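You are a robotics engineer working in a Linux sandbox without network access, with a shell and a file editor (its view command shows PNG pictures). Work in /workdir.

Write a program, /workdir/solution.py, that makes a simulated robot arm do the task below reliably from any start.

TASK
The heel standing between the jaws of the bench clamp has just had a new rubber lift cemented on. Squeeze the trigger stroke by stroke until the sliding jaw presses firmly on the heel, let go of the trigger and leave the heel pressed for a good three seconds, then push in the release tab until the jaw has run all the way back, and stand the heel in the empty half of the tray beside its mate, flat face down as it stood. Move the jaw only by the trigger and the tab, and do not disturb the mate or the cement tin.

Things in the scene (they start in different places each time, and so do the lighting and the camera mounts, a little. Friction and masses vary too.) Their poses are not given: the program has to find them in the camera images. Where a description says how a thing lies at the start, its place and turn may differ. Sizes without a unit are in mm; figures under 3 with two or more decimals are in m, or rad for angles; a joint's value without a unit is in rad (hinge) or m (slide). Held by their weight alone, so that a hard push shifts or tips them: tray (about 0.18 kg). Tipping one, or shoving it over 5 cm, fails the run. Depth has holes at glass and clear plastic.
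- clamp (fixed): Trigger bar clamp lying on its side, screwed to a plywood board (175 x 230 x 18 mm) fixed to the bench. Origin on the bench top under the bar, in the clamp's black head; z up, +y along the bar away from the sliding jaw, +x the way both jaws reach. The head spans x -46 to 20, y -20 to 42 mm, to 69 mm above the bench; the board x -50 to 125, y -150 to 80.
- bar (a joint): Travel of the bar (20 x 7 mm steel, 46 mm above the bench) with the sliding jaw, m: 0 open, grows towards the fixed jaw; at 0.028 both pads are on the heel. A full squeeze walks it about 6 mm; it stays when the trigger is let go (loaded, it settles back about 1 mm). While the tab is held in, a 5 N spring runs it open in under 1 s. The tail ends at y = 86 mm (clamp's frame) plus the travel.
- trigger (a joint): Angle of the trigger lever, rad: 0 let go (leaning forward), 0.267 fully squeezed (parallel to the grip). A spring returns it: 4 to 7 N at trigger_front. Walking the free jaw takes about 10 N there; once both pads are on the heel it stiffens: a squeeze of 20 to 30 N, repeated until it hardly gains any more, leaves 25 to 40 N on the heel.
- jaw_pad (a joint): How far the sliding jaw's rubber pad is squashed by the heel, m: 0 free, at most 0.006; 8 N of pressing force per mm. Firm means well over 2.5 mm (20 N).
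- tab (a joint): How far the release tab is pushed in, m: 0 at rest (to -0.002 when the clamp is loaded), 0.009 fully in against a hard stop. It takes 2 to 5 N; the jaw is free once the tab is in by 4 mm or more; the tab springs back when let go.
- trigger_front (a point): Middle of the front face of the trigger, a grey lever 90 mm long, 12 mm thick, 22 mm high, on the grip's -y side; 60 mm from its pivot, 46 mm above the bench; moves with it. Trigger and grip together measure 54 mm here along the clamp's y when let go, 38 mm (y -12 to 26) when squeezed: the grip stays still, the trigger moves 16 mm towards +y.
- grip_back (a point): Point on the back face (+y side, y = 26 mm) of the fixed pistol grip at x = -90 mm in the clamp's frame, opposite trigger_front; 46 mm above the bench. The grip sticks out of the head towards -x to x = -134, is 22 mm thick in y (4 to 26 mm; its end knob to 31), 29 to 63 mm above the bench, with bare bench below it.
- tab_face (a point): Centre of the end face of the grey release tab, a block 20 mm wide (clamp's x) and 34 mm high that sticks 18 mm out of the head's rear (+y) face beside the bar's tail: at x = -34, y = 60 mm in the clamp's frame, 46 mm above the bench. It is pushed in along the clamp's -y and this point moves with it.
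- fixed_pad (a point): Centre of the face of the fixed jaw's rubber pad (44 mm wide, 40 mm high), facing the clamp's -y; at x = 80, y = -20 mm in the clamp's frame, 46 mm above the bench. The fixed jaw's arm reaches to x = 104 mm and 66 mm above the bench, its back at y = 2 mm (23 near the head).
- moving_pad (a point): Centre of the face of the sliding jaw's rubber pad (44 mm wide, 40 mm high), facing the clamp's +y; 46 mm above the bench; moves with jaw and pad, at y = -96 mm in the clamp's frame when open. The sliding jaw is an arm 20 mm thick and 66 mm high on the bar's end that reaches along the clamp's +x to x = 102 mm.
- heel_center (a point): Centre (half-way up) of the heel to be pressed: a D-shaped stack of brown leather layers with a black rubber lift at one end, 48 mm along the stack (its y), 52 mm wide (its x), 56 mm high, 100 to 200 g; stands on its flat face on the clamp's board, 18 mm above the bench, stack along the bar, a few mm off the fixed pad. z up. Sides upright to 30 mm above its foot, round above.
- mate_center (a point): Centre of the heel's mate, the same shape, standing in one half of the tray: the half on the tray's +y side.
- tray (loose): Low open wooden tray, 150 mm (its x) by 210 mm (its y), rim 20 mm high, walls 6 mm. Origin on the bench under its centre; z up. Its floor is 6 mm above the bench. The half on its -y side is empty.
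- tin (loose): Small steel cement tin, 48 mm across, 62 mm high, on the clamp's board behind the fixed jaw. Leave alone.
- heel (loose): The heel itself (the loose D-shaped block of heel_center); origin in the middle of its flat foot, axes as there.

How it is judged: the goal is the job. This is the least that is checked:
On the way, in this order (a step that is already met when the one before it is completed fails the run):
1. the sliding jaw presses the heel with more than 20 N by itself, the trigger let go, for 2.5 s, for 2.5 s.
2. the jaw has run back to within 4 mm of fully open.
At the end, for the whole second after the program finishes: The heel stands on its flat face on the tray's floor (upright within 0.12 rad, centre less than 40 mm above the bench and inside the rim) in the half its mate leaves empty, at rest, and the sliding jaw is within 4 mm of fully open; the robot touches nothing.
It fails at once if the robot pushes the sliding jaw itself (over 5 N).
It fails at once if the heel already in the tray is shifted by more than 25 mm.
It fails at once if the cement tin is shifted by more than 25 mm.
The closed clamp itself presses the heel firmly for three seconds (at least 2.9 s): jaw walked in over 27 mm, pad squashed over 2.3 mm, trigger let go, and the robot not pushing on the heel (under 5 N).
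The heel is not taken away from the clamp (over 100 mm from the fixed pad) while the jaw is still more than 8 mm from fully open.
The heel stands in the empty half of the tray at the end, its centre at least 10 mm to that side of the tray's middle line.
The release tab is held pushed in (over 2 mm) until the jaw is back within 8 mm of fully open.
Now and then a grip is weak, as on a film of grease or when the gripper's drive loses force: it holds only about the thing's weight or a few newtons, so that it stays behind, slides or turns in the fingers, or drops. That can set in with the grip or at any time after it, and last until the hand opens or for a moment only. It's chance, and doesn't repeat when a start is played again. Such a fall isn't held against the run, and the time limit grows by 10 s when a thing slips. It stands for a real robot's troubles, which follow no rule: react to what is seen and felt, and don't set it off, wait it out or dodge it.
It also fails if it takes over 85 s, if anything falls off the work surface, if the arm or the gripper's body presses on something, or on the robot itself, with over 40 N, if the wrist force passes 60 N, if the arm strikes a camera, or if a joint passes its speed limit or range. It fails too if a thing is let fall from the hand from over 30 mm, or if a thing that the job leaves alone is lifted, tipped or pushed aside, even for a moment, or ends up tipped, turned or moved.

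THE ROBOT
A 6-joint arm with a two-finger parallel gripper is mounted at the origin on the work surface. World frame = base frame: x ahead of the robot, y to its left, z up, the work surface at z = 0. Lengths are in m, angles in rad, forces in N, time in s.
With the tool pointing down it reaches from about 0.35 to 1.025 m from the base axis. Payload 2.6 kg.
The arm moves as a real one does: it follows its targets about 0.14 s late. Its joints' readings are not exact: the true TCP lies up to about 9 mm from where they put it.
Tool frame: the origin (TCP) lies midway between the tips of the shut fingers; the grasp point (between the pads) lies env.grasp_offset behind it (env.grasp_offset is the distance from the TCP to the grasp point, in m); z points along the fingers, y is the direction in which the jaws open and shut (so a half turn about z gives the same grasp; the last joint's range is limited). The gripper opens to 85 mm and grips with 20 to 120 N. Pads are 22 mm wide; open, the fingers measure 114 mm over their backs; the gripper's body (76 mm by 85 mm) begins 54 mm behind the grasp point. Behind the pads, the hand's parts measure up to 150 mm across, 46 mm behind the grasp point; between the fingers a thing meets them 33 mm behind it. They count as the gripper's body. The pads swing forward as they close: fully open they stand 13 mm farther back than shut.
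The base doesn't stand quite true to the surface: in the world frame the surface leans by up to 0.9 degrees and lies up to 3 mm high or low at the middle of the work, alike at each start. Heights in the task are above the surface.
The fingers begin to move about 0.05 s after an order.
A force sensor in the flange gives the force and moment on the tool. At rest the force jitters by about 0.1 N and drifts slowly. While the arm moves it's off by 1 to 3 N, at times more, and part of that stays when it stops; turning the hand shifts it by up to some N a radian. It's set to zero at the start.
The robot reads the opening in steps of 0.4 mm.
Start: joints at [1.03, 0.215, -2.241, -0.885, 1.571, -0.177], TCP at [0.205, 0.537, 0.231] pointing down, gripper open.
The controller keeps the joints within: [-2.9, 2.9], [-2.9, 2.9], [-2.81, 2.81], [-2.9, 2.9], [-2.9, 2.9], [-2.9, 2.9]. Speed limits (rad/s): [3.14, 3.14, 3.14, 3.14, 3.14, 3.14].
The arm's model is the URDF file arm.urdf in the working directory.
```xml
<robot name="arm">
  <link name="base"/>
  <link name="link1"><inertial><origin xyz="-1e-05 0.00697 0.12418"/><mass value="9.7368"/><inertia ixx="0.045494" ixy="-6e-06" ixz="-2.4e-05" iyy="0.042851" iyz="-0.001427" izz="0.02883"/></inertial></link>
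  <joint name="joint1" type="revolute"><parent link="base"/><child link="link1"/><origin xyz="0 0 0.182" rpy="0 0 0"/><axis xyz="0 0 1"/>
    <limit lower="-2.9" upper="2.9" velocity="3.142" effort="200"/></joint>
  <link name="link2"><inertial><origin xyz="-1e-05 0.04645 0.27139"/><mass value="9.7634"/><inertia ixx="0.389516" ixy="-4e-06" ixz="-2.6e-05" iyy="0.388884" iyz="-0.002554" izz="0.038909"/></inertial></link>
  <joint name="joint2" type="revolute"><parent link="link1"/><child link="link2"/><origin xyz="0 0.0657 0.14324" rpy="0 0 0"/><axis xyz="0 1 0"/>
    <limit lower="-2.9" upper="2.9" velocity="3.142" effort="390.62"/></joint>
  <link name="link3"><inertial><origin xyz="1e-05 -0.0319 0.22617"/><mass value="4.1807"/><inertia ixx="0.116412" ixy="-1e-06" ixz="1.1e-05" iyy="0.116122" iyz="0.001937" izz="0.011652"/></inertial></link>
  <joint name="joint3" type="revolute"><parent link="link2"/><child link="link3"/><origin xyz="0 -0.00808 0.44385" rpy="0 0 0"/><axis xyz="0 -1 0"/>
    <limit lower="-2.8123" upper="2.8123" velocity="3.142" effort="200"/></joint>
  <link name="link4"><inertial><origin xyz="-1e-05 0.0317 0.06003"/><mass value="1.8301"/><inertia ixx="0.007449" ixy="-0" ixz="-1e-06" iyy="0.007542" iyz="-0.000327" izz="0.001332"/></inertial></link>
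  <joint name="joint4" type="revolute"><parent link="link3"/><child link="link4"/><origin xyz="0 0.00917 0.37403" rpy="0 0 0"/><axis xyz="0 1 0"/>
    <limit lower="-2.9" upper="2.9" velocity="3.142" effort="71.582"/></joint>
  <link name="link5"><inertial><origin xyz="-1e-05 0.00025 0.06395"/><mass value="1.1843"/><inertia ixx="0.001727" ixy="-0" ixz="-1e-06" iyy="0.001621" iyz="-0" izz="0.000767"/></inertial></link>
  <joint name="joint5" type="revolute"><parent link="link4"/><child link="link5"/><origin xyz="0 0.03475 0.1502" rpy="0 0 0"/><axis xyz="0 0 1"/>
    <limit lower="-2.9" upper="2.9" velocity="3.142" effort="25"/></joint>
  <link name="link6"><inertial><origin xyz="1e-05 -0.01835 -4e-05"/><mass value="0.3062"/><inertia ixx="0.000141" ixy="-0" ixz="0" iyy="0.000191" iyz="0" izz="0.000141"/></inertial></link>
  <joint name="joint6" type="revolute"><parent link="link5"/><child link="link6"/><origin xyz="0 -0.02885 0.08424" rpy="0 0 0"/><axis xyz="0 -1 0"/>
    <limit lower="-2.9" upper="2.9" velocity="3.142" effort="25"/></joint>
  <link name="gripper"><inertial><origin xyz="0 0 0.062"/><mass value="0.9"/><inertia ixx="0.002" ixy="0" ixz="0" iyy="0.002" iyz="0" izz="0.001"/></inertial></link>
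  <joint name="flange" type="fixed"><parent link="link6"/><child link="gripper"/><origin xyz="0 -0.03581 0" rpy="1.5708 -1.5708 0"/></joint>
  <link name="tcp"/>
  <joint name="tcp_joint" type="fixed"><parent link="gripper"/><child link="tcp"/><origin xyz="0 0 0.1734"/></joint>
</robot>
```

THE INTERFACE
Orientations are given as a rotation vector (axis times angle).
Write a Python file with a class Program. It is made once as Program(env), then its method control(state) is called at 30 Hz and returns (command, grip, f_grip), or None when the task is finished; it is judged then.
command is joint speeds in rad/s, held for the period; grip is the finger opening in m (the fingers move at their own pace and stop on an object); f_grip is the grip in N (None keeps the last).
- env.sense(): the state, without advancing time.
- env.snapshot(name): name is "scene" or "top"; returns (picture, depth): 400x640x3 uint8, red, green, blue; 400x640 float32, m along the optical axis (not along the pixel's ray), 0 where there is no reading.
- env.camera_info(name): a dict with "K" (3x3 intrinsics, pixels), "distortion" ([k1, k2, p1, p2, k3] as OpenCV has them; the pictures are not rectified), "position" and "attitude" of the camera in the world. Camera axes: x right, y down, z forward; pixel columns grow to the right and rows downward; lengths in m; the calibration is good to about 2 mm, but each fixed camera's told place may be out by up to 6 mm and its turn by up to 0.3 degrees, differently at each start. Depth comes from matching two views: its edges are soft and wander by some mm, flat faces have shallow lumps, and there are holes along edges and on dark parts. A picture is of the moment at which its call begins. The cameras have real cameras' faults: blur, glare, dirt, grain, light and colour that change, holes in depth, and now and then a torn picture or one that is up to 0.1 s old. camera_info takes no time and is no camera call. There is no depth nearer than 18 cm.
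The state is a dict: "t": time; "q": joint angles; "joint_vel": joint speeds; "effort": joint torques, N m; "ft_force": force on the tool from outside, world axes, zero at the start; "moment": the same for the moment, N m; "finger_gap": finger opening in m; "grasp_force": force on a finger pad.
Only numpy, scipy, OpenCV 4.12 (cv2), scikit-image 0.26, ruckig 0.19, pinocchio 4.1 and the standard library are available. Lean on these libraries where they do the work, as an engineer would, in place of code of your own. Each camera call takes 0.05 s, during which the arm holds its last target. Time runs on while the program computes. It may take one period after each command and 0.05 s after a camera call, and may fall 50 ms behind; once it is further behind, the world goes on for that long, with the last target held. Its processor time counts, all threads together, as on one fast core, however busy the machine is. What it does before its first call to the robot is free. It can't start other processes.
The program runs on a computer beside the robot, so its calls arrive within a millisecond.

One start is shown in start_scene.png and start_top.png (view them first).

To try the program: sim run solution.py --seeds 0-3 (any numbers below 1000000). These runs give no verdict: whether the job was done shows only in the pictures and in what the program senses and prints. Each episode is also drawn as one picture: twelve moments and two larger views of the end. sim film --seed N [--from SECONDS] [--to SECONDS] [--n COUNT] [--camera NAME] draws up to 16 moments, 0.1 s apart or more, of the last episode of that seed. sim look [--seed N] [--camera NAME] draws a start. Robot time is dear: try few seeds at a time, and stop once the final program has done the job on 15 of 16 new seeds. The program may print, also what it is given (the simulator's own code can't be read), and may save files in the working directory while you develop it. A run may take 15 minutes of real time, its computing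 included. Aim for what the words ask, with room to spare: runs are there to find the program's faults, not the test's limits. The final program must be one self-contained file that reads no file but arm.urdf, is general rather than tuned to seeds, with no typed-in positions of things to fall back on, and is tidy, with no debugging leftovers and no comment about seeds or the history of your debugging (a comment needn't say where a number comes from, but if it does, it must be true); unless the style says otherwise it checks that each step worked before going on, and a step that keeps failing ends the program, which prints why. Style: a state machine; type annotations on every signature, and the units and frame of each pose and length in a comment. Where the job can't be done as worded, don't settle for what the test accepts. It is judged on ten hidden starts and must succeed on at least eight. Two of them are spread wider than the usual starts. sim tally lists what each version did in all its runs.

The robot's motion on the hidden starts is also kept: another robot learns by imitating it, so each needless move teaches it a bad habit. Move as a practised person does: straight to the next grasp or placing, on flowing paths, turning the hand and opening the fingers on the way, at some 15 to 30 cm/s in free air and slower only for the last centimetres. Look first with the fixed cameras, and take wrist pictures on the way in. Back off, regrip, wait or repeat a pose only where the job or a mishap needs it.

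View /workdir/start_scene.png

View /workdir/start_top.png

```bash
cd /workdir; ls -la; sim --help; sim run --help; sim look --help; sim film --help; nproc; python3 -c "import matplotlib; print(matplotlib.__version__)"
```

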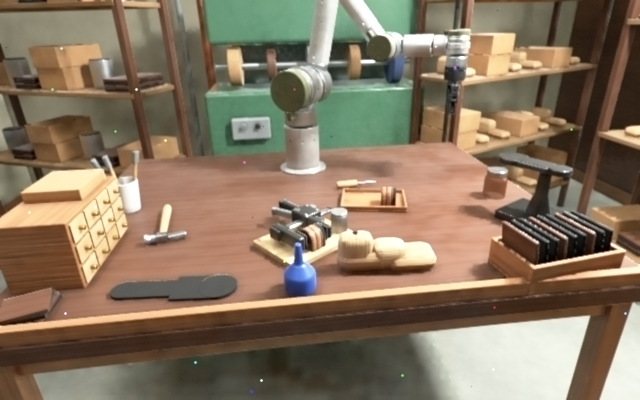

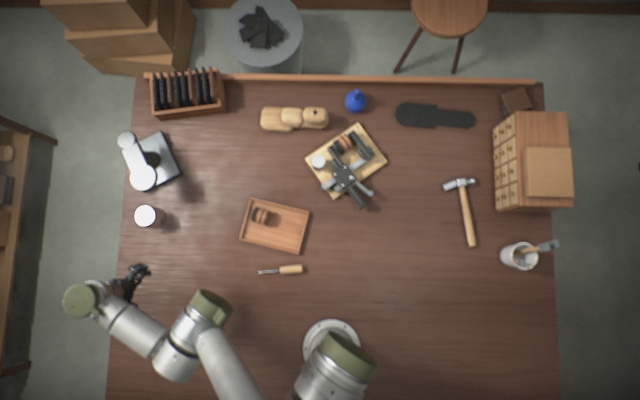

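```text
total 668
drwxr-xr-x  3 agent agent   4096 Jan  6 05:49 .
drwxr-xr-x 23 root  root    4096 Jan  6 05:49 ..
-rw-r--r--  1 agent agent   3045 Jan  1  1970 arm.urdf
drwxr-xr-x  2 agent agent   4096 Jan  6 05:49 pics
-rw-r--r--  1 agent agent 333517 Jan  1  1970 start_scene.png
-rw-r--r--  1 agent agent 329572 Jan  1  1970 start_top.png
usage: sim [-h] {run,look,film,tally} ...

positional arguments:
  {run,look,film,tally}

options:
  -h, --help            show this help message and exit
usage: sim run [-h] [--seeds SEEDS] [--film] program

positional arguments:
  program

options:
  -h, --help     show this help message and exit
  --seeds SEEDS
  --film
usage: sim look [-h] [--seed SEED] [--camera CAMERA]

options:
  -h, --help       show this help message and exit
  --seed SEED
  --camera CAMERA
usage: sim film [-h] [--seed SEED] [--from START] [--to STOP] [--n N]
                [--camera CAMERA]

options:
  -h, --help       show this help message and exit
  --seed SEED
  --from START
  --to STOP
  --n N
  --camera CAMERA
4
Traceback (most recent call last):
  File "<string>", line 1, in <module>
    import matplotlib; print(matplotlib.__version__)
    ^^^^^^^^^^^^^^^^^
ModuleNotFoundError: No module named 'matplotlib'
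```

```bash
cd /workdir; mkdir -p data; cat > cap.py <<'E'
import numpy as np, pickle, time, os
class Program:
    def __init__(s, env):
        s.env=env
    def control(s, st):
        e=s.env
        d={'st':st,'go':e.grasp_offset}
        for n in('top','scene'):
            d[n]=[e.snapshot(n) for _ in range(5)]
            d[n+'_info']=e.camera_info(n)
        f='data/c_%d.pkl'%int(abs(d['top_info']['position'][0])*1e7)
        pickle.dump(d,open(f,'wb'))
        print(f,st,d['go'],d['top_info'],d['scene_info'],[a for a in dir(e) if a[0]!='_'])
        return None
E
time sim run cap.py --seeds 0-5; ls data pics
```

```text
seed 0: ran (1.8 s)
  peaks (forces smoothed over 0.04 s; joint_speed as a share of its limit): {'wrist_N': 0.09, 'joint_speed': 0.0}
  printed:
    data/c_3304342.pkl {'t': 0.0, 'q': array([ 1.0296177 ,  0.21502273, -2.24678347, -0.88061111,  1.57083835,
           -0.17752069]), 'joint_vel': array([ 8.04414295e-04, -4.79567444e-04, -2.40243052e-03,  6.88752742e-05,
           -1.06642849e-03,  9.87946311e-06]), 'effort': array([-6.63011545e-01, -5.64454853e+01,  2.21393751e+01, -6.50270946e+00,
           -1.38225951e-02,  1.76420241e-03]), 'ft_force': array([0., 0., 0.]), 'moment': array([-5.78733315e-05, -8.14296264e-04,  4.92576279e-04]), 'grasp_force': 0.0, 'finger_gap': 0.085306} 0.0187 {'K': array([[385.01666667,   0.        , 322.54444444],
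           [  0.        , 385.13333333, 201.27222222],
           [  0.        ,   0.        ,   1.        ]]), 'distortion': array([ 5.900e-03, -4.444e-02, -1.500e-04, -7.000e-05,  3.001e-02]), 'position': array([0.33043422, 0.01548047, 1.32072758]), 'attitude': array([-2.1410094 ,  2.15653354, -0.15408885])} {'K': array([[403.88888889,   0.        , 323.83333333],
           [  0.        , 403.88888889, 199.72222222],
           [  0.        ,   0.        ,   1.        ]]), 'distortion': array([0.0188, 0.    , 0.    , 0.    , 0.    ]), 'position': array([ 1.60470749, -0.08551731,  0.55975352]), 'attitude': array([-1.57357575, -1.42875187,  0.911994  ])} ['Unreachable', 'camera_info', 'grasp_offset', 'sense', 'snapshot']
seed 1: ran (1.8 s)
  peaks (forces smoothed over 0.04 s; joint_speed as a share of its limit): {'wrist_N': 0.09, 'joint_speed': 0.0}
  printed:
    data/c_3131275.pkl {'t': 0.0, 'q': array([ 1.02962728,  0.21503152, -2.24679684, -0.88062065,  1.57084106,
           -0.17749534]), 'joint_vel': array([-0.00032485,  0.00031649, -0.00216158,  0.00068056,  0.00207597,
            0.00143476]), 'effort': array([-6.62061880e-01, -5.64512280e+01,  2.21415426e+01, -6.50205910e+00,
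           -8.98331321e-03,  4.09062212e-03]), 'ft_force': array([0., 0., 0.]), 'moment': array([0.00943816, 0.00629174, 0.0035564 ]), 'grasp_force': 0.0, 'finger_gap': 0.085306} 0.0187 {'K': array([[385.01666667,   0.        , 322.54444444],
           [  0.        , 385.13333333, 201.27222222],
           [  0.        ,   0.        ,   1.        ]]), 'distortion': array([ 5.900e-03, -4.444e-02, -1.500e-04, -7.000e-05,  3.001e-02]), 'position': array([0.3131275 , 0.02604576, 1.34195468]), 'attitude': array([-2.1205489 ,  2.16410463, -0.15690541])} {'K': array([[403.88888889,   0.        , 323.83333333],
           [  0.        , 403.88888889, 199.72222222],
           [  0.        ,   0.        ,   1.        ]]), 'distortion': array([0.0188, 0.    , 0.    , 0.    , 0.    ]), 'position': array([ 1.60713903, -0.10691791,  0.52134698]), 'attitude': array([-1.56848446, -1.39129254,  0.90883311])} ['Unreachable', 'camera_info', 'grasp_offset', 'sense', 'snapshot']
seed 2: ran (1.8 s)
  peaks (forces smoothed over 0.04 s; joint_speed as a share of its limit): {'wrist_N': 0.09, 'joint_speed': 0.0}
  printed:
    data/c_3246064.pkl {'t': 0.0, 'q': array([ 1.02964018,  0.21503184, -2.24679067, -0.88061201,  1.57083063,
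           -0.17748765]), 'joint_vel': array([-0.0005285 , -0.00070308,  0.00027137,  0.00133772,  0.0012847 ,
           -0.00119088]), 'effort': array([-6.62995813e-01, -5.64550882e+01,  2.21392040e+01, -6.50279676e+00,
           -1.34252251e-02, -3.14206882e-03]), 'ft_force': array([0., 0., 0.]), 'moment': array([-0.00014489,  0.00137116,  0.00103398]), 'grasp_force': 0.0, 'finger_gap': 0.085306} 0.0187 {'K': array([[385.01666667,   0.        , 322.54444444],
           [  0.        , 385.13333333, 201.27222222],
           [  0.        ,   0.        ,   1.        ]]), 'distortion': array([ 5.900e-03, -4.444e-02, -1.500e-04, -7.000e-05,  3.001e-02]), 'position': array([0.32460646, 0.04299926, 1.34716192]), 'attitude': array([-2.17400574,  2.13854602, -0.18190046])} {'K': array([[403.88888889,   0.        , 323.83333333],
           [  0.        , 403.88888889, 199.72222222],
           [  0.        ,   0.        ,   1.        ]]), 'distortion': array([0.0188, 0.    , 0.    , 0.    , 0.    ]), 'position': array([ 1.62388082, -0.07935548,  0.54534351]), 'attitude': array([-1.58370439, -1.42256843,  0.94452357])} ['Unreachable', 'camera_info', 'grasp_offset', 'sense', 'snapshot']
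seed 3: ran (1.8 s)
  peaks (forces smoothed over 0.04 s; joint_speed as a share of its limit): {'wrist_N': 0.09, 'joint_speed': 0.0}
  printed:
    data/c_3376441.pkl {'t': 0.0, 'q': array([ 1.02963089,  0.21503012, -2.24680024, -0.8806131 ,  1.57085396,
           -0.17750039]), 'joint_vel': array([-7.97427619e-04,  8.44539401e-04, -5.88376270e-04,  1.66278356e-03,
           -2.73950755e-05, -8.07394536e-04]), 'effort': array([-6.66661134e-01, -5.64615738e+01,  2.21382174e+01, -6.49788363e+00,
           -1.13586847e-02, -6.15532538e-04]), 'ft_force': array([0., 0., 0.]), 'moment': array([-0.00743014,  0.00116376,  0.00566418]), 'grasp_force': 0.0, 'finger_gap': 0.085306} 0.0187 {'K': array([[385.01666667,   0.        , 322.54444444],
           [  0.        , 385.13333333, 201.27222222],
           [  0.        ,   0.        ,   1.        ]]), 'distortion': array([ 5.900e-03, -4.444e-02, -1.500e-04, -7.000e-05,  3.001e-02]), 'position': array([0.33764416, 0.02620072, 1.34794363]), 'attitude': array([-2.18131894,  2.13211027, -0.11921974])} {'K': array([[403.88888889,   0.        , 323.83333333],
           [  0.        , 403.88888889, 199.72222222],
           [  0.        ,   0.        ,   1.        ]]), 'distortion': array([0.0188, 0.    , 0.    , 0.    , 0.    ]), 'position': array([ 1.62311668, -0.09479665,  0.54662037]), 'attitude': array([-1.5804937 , -1.42208695,  0.9254515 ])} ['Unreachable', 'camera_info', 'grasp_offset', 'sense', 'snapshot']
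seed 4: ran (1.8 s)
  peaks (forces smoothed over 0.04 s; joint_speed as a share of its limit): {'wrist_N': 0.09, 'joint_speed': 0.0}
  printed:
    data/c_3142154.pkl {'t': 0.0, 'q': array([ 1.02962954,  0.21503192, -2.24679338, -0.88060541,  1.57084306,
           -0.17750104]), 'joint_vel': array([-1.90664219e-04,  4.15315878e-04, -1.23157721e-03,  1.95954876e-05,
           -4.58509303e-04,  3.98328425e-04]), 'effort': array([-6.63759546e-01, -5.64584861e+01,  2.21381978e+01, -6.50106010e+00,
           -1.73416800e-02, -2.38396355e-03]), 'ft_force': array([0., 0., 0.]), 'moment': array([ 0.00131805, -0.00246519,  0.01153588]), 'grasp_force': 0.0, 'finger_gap': 0.085306} 0.0187 {'K': array([[385.01666667,   0.        , 322.54444444],
           [  0.        , 385.13333333, 201.27222222],
           [  0.        ,   0.        ,   1.        ]]), 'distortion': array([ 5.900e-03, -4.444e-02, -1.500e-04, -7.000e-05,  3.001e-02]), 'position': array([0.31421545, 0.0129417 , 1.34532894]), 'attitude': array([-2.14818965,  2.12506952, -0.14731612])} {'K': array([[403.88888889,   0.        , 323.83333333],
           [  0.        , 403.88888889, 199.72222222],
           [  0.        ,   0.        ,   1.        ]]), 'distortion': array([0.0188, 0.    , 0.    , 0.    , 0.    ]), 'position': array([ 1.62068478, -0.06971365,  0.54629223]), 'attitude': array([-1.56751975, -1.40514565,  0.93850848])} ['Unreachable', 'camera_info', 'grasp_offset', 'sense', 'snapshot']
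seed 5: ran (1.8 s)
  peaks (forces smoothed over 0.04 s; joint_speed as a share of its limit): {'wrist_N': 0.09, 'joint_speed': 0.0}
  printed:
    data/c_3229961.pkl {'t': 0.0, 'q': array([ 1.02963161,  0.21502175, -2.24679587, -0.88062771,  1.57084488,
           -0.17751309]), 'joint_vel': array([ 4.31550103e-04,  1.75206462e-03, -1.56322691e-03, -7.08999825e-04,
            7.98502220e-04, -1.57963410e-05]), 'effort': array([-6.63326371e-01, -5.64665124e+01,  2.21338114e+01, -6.49904165e+00,
           -1.85170592e-02,  2.05131588e-03]), 'ft_force': array([0., 0., 0.]), 'moment': array([-0.01110202, -0.0039047 , -0.00094716]), 'grasp_force': 0.0, 'finger_gap': 0.085306} 0.0187 {'K': array([[385.01666667,   0.        , 322.54444444],
           [  0.        , 385.13333333, 201.27222222],
           [  0.        ,   0.        ,   1.        ]]), 'distortion': array([ 5.900e-03, -4.444e-02, -1.500e-04, -7.000e-05,  3.001e-02]), 'position': array([0.32299611, 0.03789194, 1.33292704]), 'attitude': array([-2.14104462,  2.17331992, -0.16569066])} {'K': array([[403.88888889,   0.        , 323.83333333],
           [  0.        , 403.88888889, 199.72222222],
           [  0.        ,   0.        ,   1.        ]]), 'distortion': array([0.0188, 0.    , 0.    , 0.    , 0.    ]), 'position': array([ 1.6109057 , -0.0977173 ,  0.54556396]), 'attitude': array([-1.55262331, -1.42542002,  0.90997525])} ['Unreachable', 'camera_info', 'grasp_offset', 'sense', 'snapshot']
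6 run
data:
c_3131275.pkl
c_3142154.pkl
c_3229961.pkl
c_3246064.pkl
c_3304342.pkl
c_3376441.pkl

pics:

real	0m28.958s
user	0m0.043s
sys	0m0.009s
```

```bash
cd /workdir; i=0; for f in 3304342 3131275 3246064 3376441 3142154 3229961; do mv data/c_$f.pkl data/s$i.pkl; i=$((i+1)); done
cat > u.py <<'E'
import numpy as np, cv2, pickle
from scipy.spatial.transform import Rotation as Rot
def load(i): return pickle.load(open(f'data/s{i}.pkl','rb'))
def cloud(info,dep):
    v,u=np.mgrid[:400,:640]
    n=cv2.undistortPoints(np.stack([u,v],-1).reshape(-1,1,2).astype(np.float64),info['K'],info['distortion']).reshape(400,640,2)
    r=np.dstack([n,np.ones((400,640))])
    return (r*dep[...,None])@Rot.from_rotvec(info['attitude']).as_matrix().T+info['position']
def proj(info,P):
    R=Rot.from_rotvec(info['attitude']).as_matrix()
    P=np.asarray(P,float)
    return cv2.projectPoints((P.reshape(-1,3)-info['position'])@R,np.zeros(3),np.zeros(3),info['K'],info['distortion'])[0].reshape(P.shape[:-1]+(2,))
def med(sh):
    im=np.median([a for a,b in sh],0).astype(np.uint8)
    d=np.array([b for a,b in sh]); d[d==0]=np.nan
    import warnings; warnings.simplefilter('ignore')
    return im,np.nanmedian(d,0)
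E
cat > v1.py <<'E'
from u import *
rows=[]
for i in range(6):
    d=load(i); im,dep=med(d['top']); rows.append(im)
cv2.imwrite('pics/a.png',np.vstack([np.hstack(rows[k:k+2]) for k in (0,2,4)])[...,::-1])
d=load(0); out=[]
for n in('top','scene'):
    im,dep=med(d[n]); P=cloud(d[n+'_info'],dep)
    c=(347,165) if n=='top' else (305,228)
    sl=np.s_[c[1]-55:c[1]+55,c[0]-55:c[0]+55]
    z=cv2.applyColorMap(np.nan_to_num(np.clip((P[...,2]+.01)/.1,0,1)*255).astype(np.uint8),cv2.COLORMAP_TURBO); z[np.isnan(dep)]=0
    out.append(np.hstack([cv2.resize(im[sl][...,::-1],None,fx=7,fy=7,interpolation=cv2.INTER_CUBIC),cv2.resize(z[sl],None,fx=7,fy=7,interpolation=0)]))
cv2.imwrite('pics/b.png',np.vstack(out))
E
python3 v1.py; sim look --seed 0; sim look --seed 0 --camera x; ls pics
```

View /workdir/pics/a.png

View /workdir/pics/b.png

```text
picture: /workdir/pics/look_1.png
a.png
b.png
look_1.png
refused: cameras: scene, top
```

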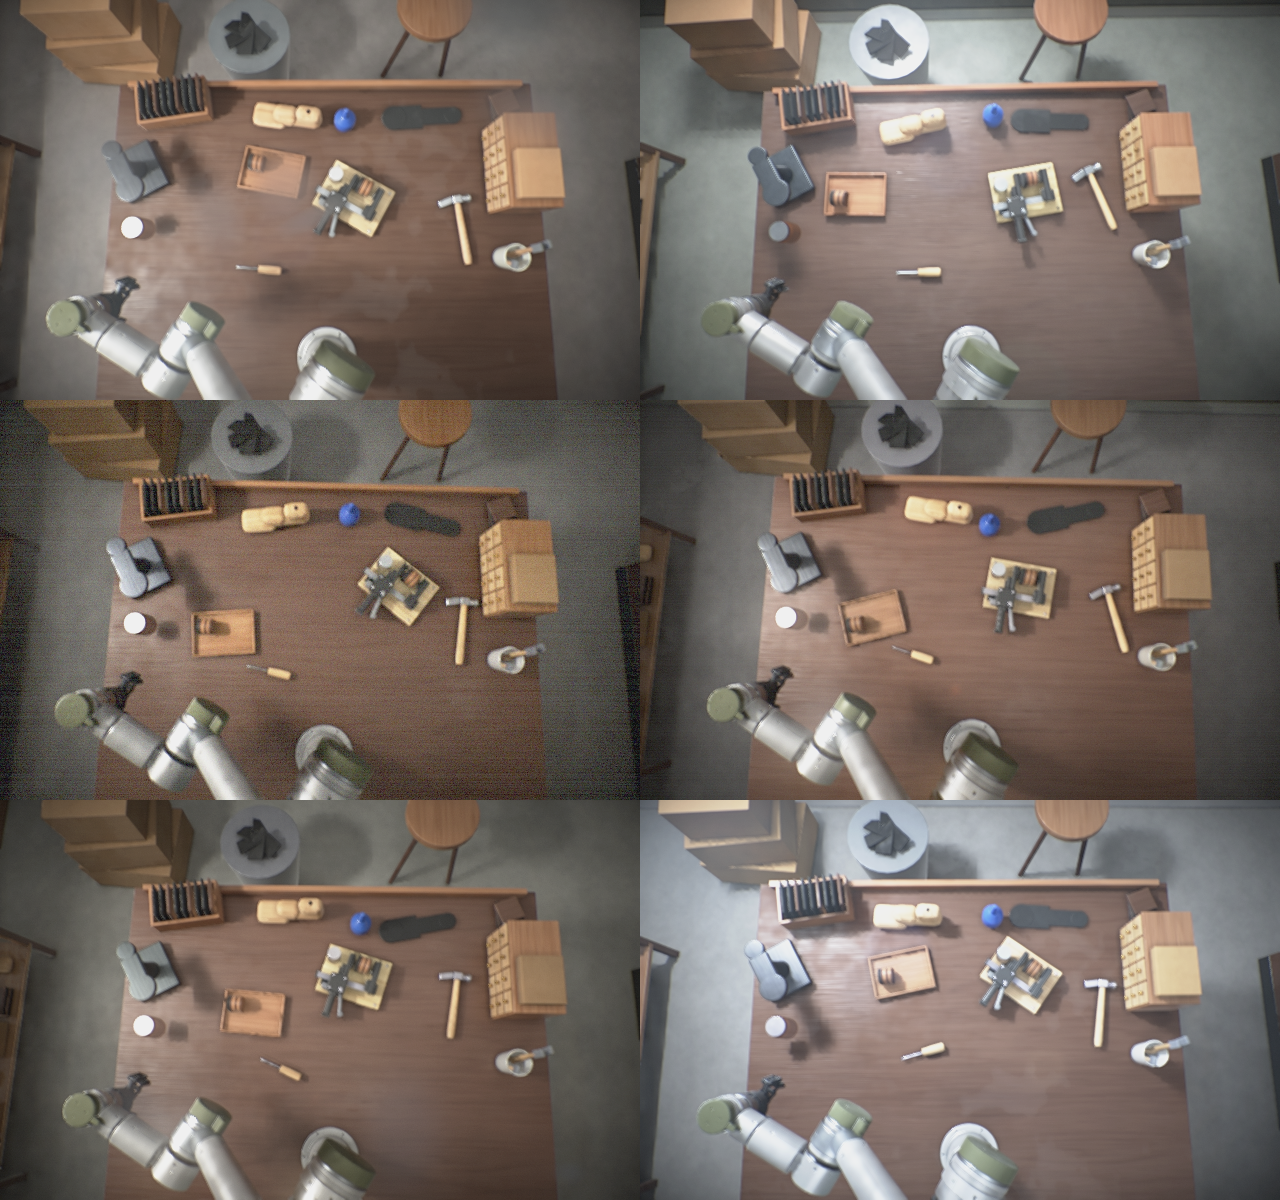

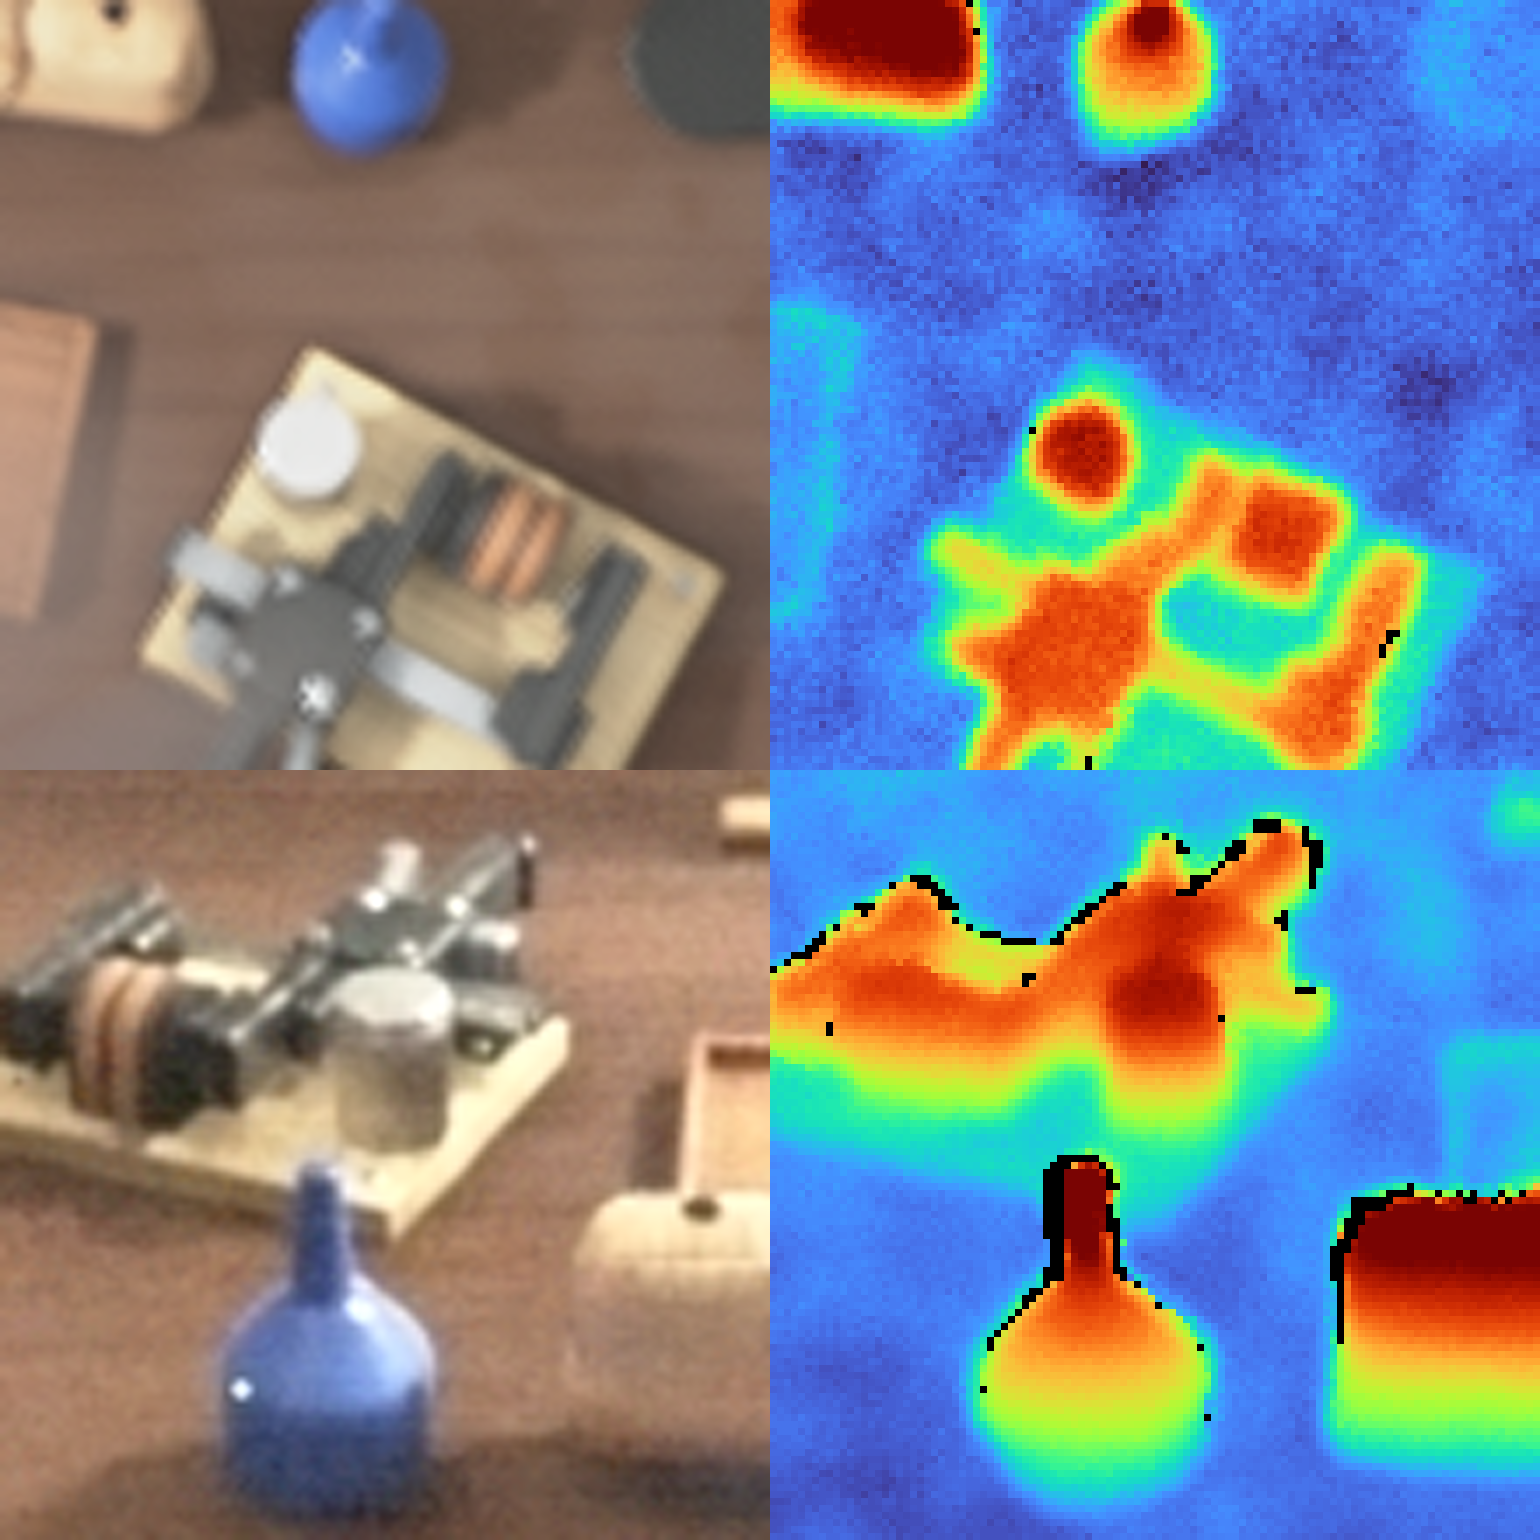

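```bash
cd /workdir; cat > v2.py <<'E'
from u import *
from scipy.interpolate import griddata
np.set_printoptions(precision=2,suppress=True)
def plane(P):
    p=P.reshape(-1,3); p=p[np.isfinite(p[:,2])]
    p=p[(p[:,0]>.15)&(p[:,0]<.9)&(abs(p[:,1])<.55)&(abs(p[:,2])<.04)]
    A=np.c_[p[:,0]-.55,p[:,1],np.ones(len(p))]; c=np.array([0,0,np.median(p[:,2])])
    for t in(.015,.008,.005,.005,.004):
        m=abs(A@c-p[:,2])<t; c=np.linalg.lstsq(A[m],p[m,2],rcond=None)[0]
    return c
rows=[]
for i in range(6):
    d=load(i)
    for n in('scene','top'):
        im,dep=med(d[n]); P=cloud(d[n+'_info'],dep); c=plane(P); print(i,n,c*1000, np.nanmedian(abs(d[n][0][1]-d[n][1][1])[150:300,200:450])*1000)
    h=P[...,2]-(c[0]*(P[...,0]-.55)+c[1]*P[...,1]+c[2])
    z=cv2.applyColorMap(np.nan_to_num(np.clip((h+.01)/.09,0,1)*255).astype(np.uint8),cv2.COLORMAP_TURBO); z[np.isnan(dep)]=0
    rows.append(cv2.resize(z[90:390,130:530],None,fx=2,fy=2,interpolation=0))
cv2.imwrite('pics/a.png',np.vstack([np.hstack(rows[k:k+2]) for k in (0,2,4)]))
E
python3 v2.py
```

View /workdir/pics/a.png

View /workdir/pics/look_1.png

```text
0 scene [-13.4    3.48   6.68] 4.2230787
0 top [-8.19  2.06  4.67] 3.3875108
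1 scene [-7.24  2.2  -7.05] 4.5128465
1 top [-10.36   5.52  -1.86] 3.4695864
2 scene [-8.7   5.19 -4.78] 4.4054985
2 top [-6.1   1.18 -5.72] 3.5343766
3 scene [-7.1  -1.72 -0.54] 4.752308
3 top [-10.3   -2.82   0.8 ] 3.4894943
4 scene [-10.86   2.47   2.44] 4.449129
4 top [-10.41  -0.12  -5.61] 3.4824014
5 scene [-11.05  -1.87  -1.76] 4.592061
5 top [-9.71  0.46 -4.76] 3.4585
```

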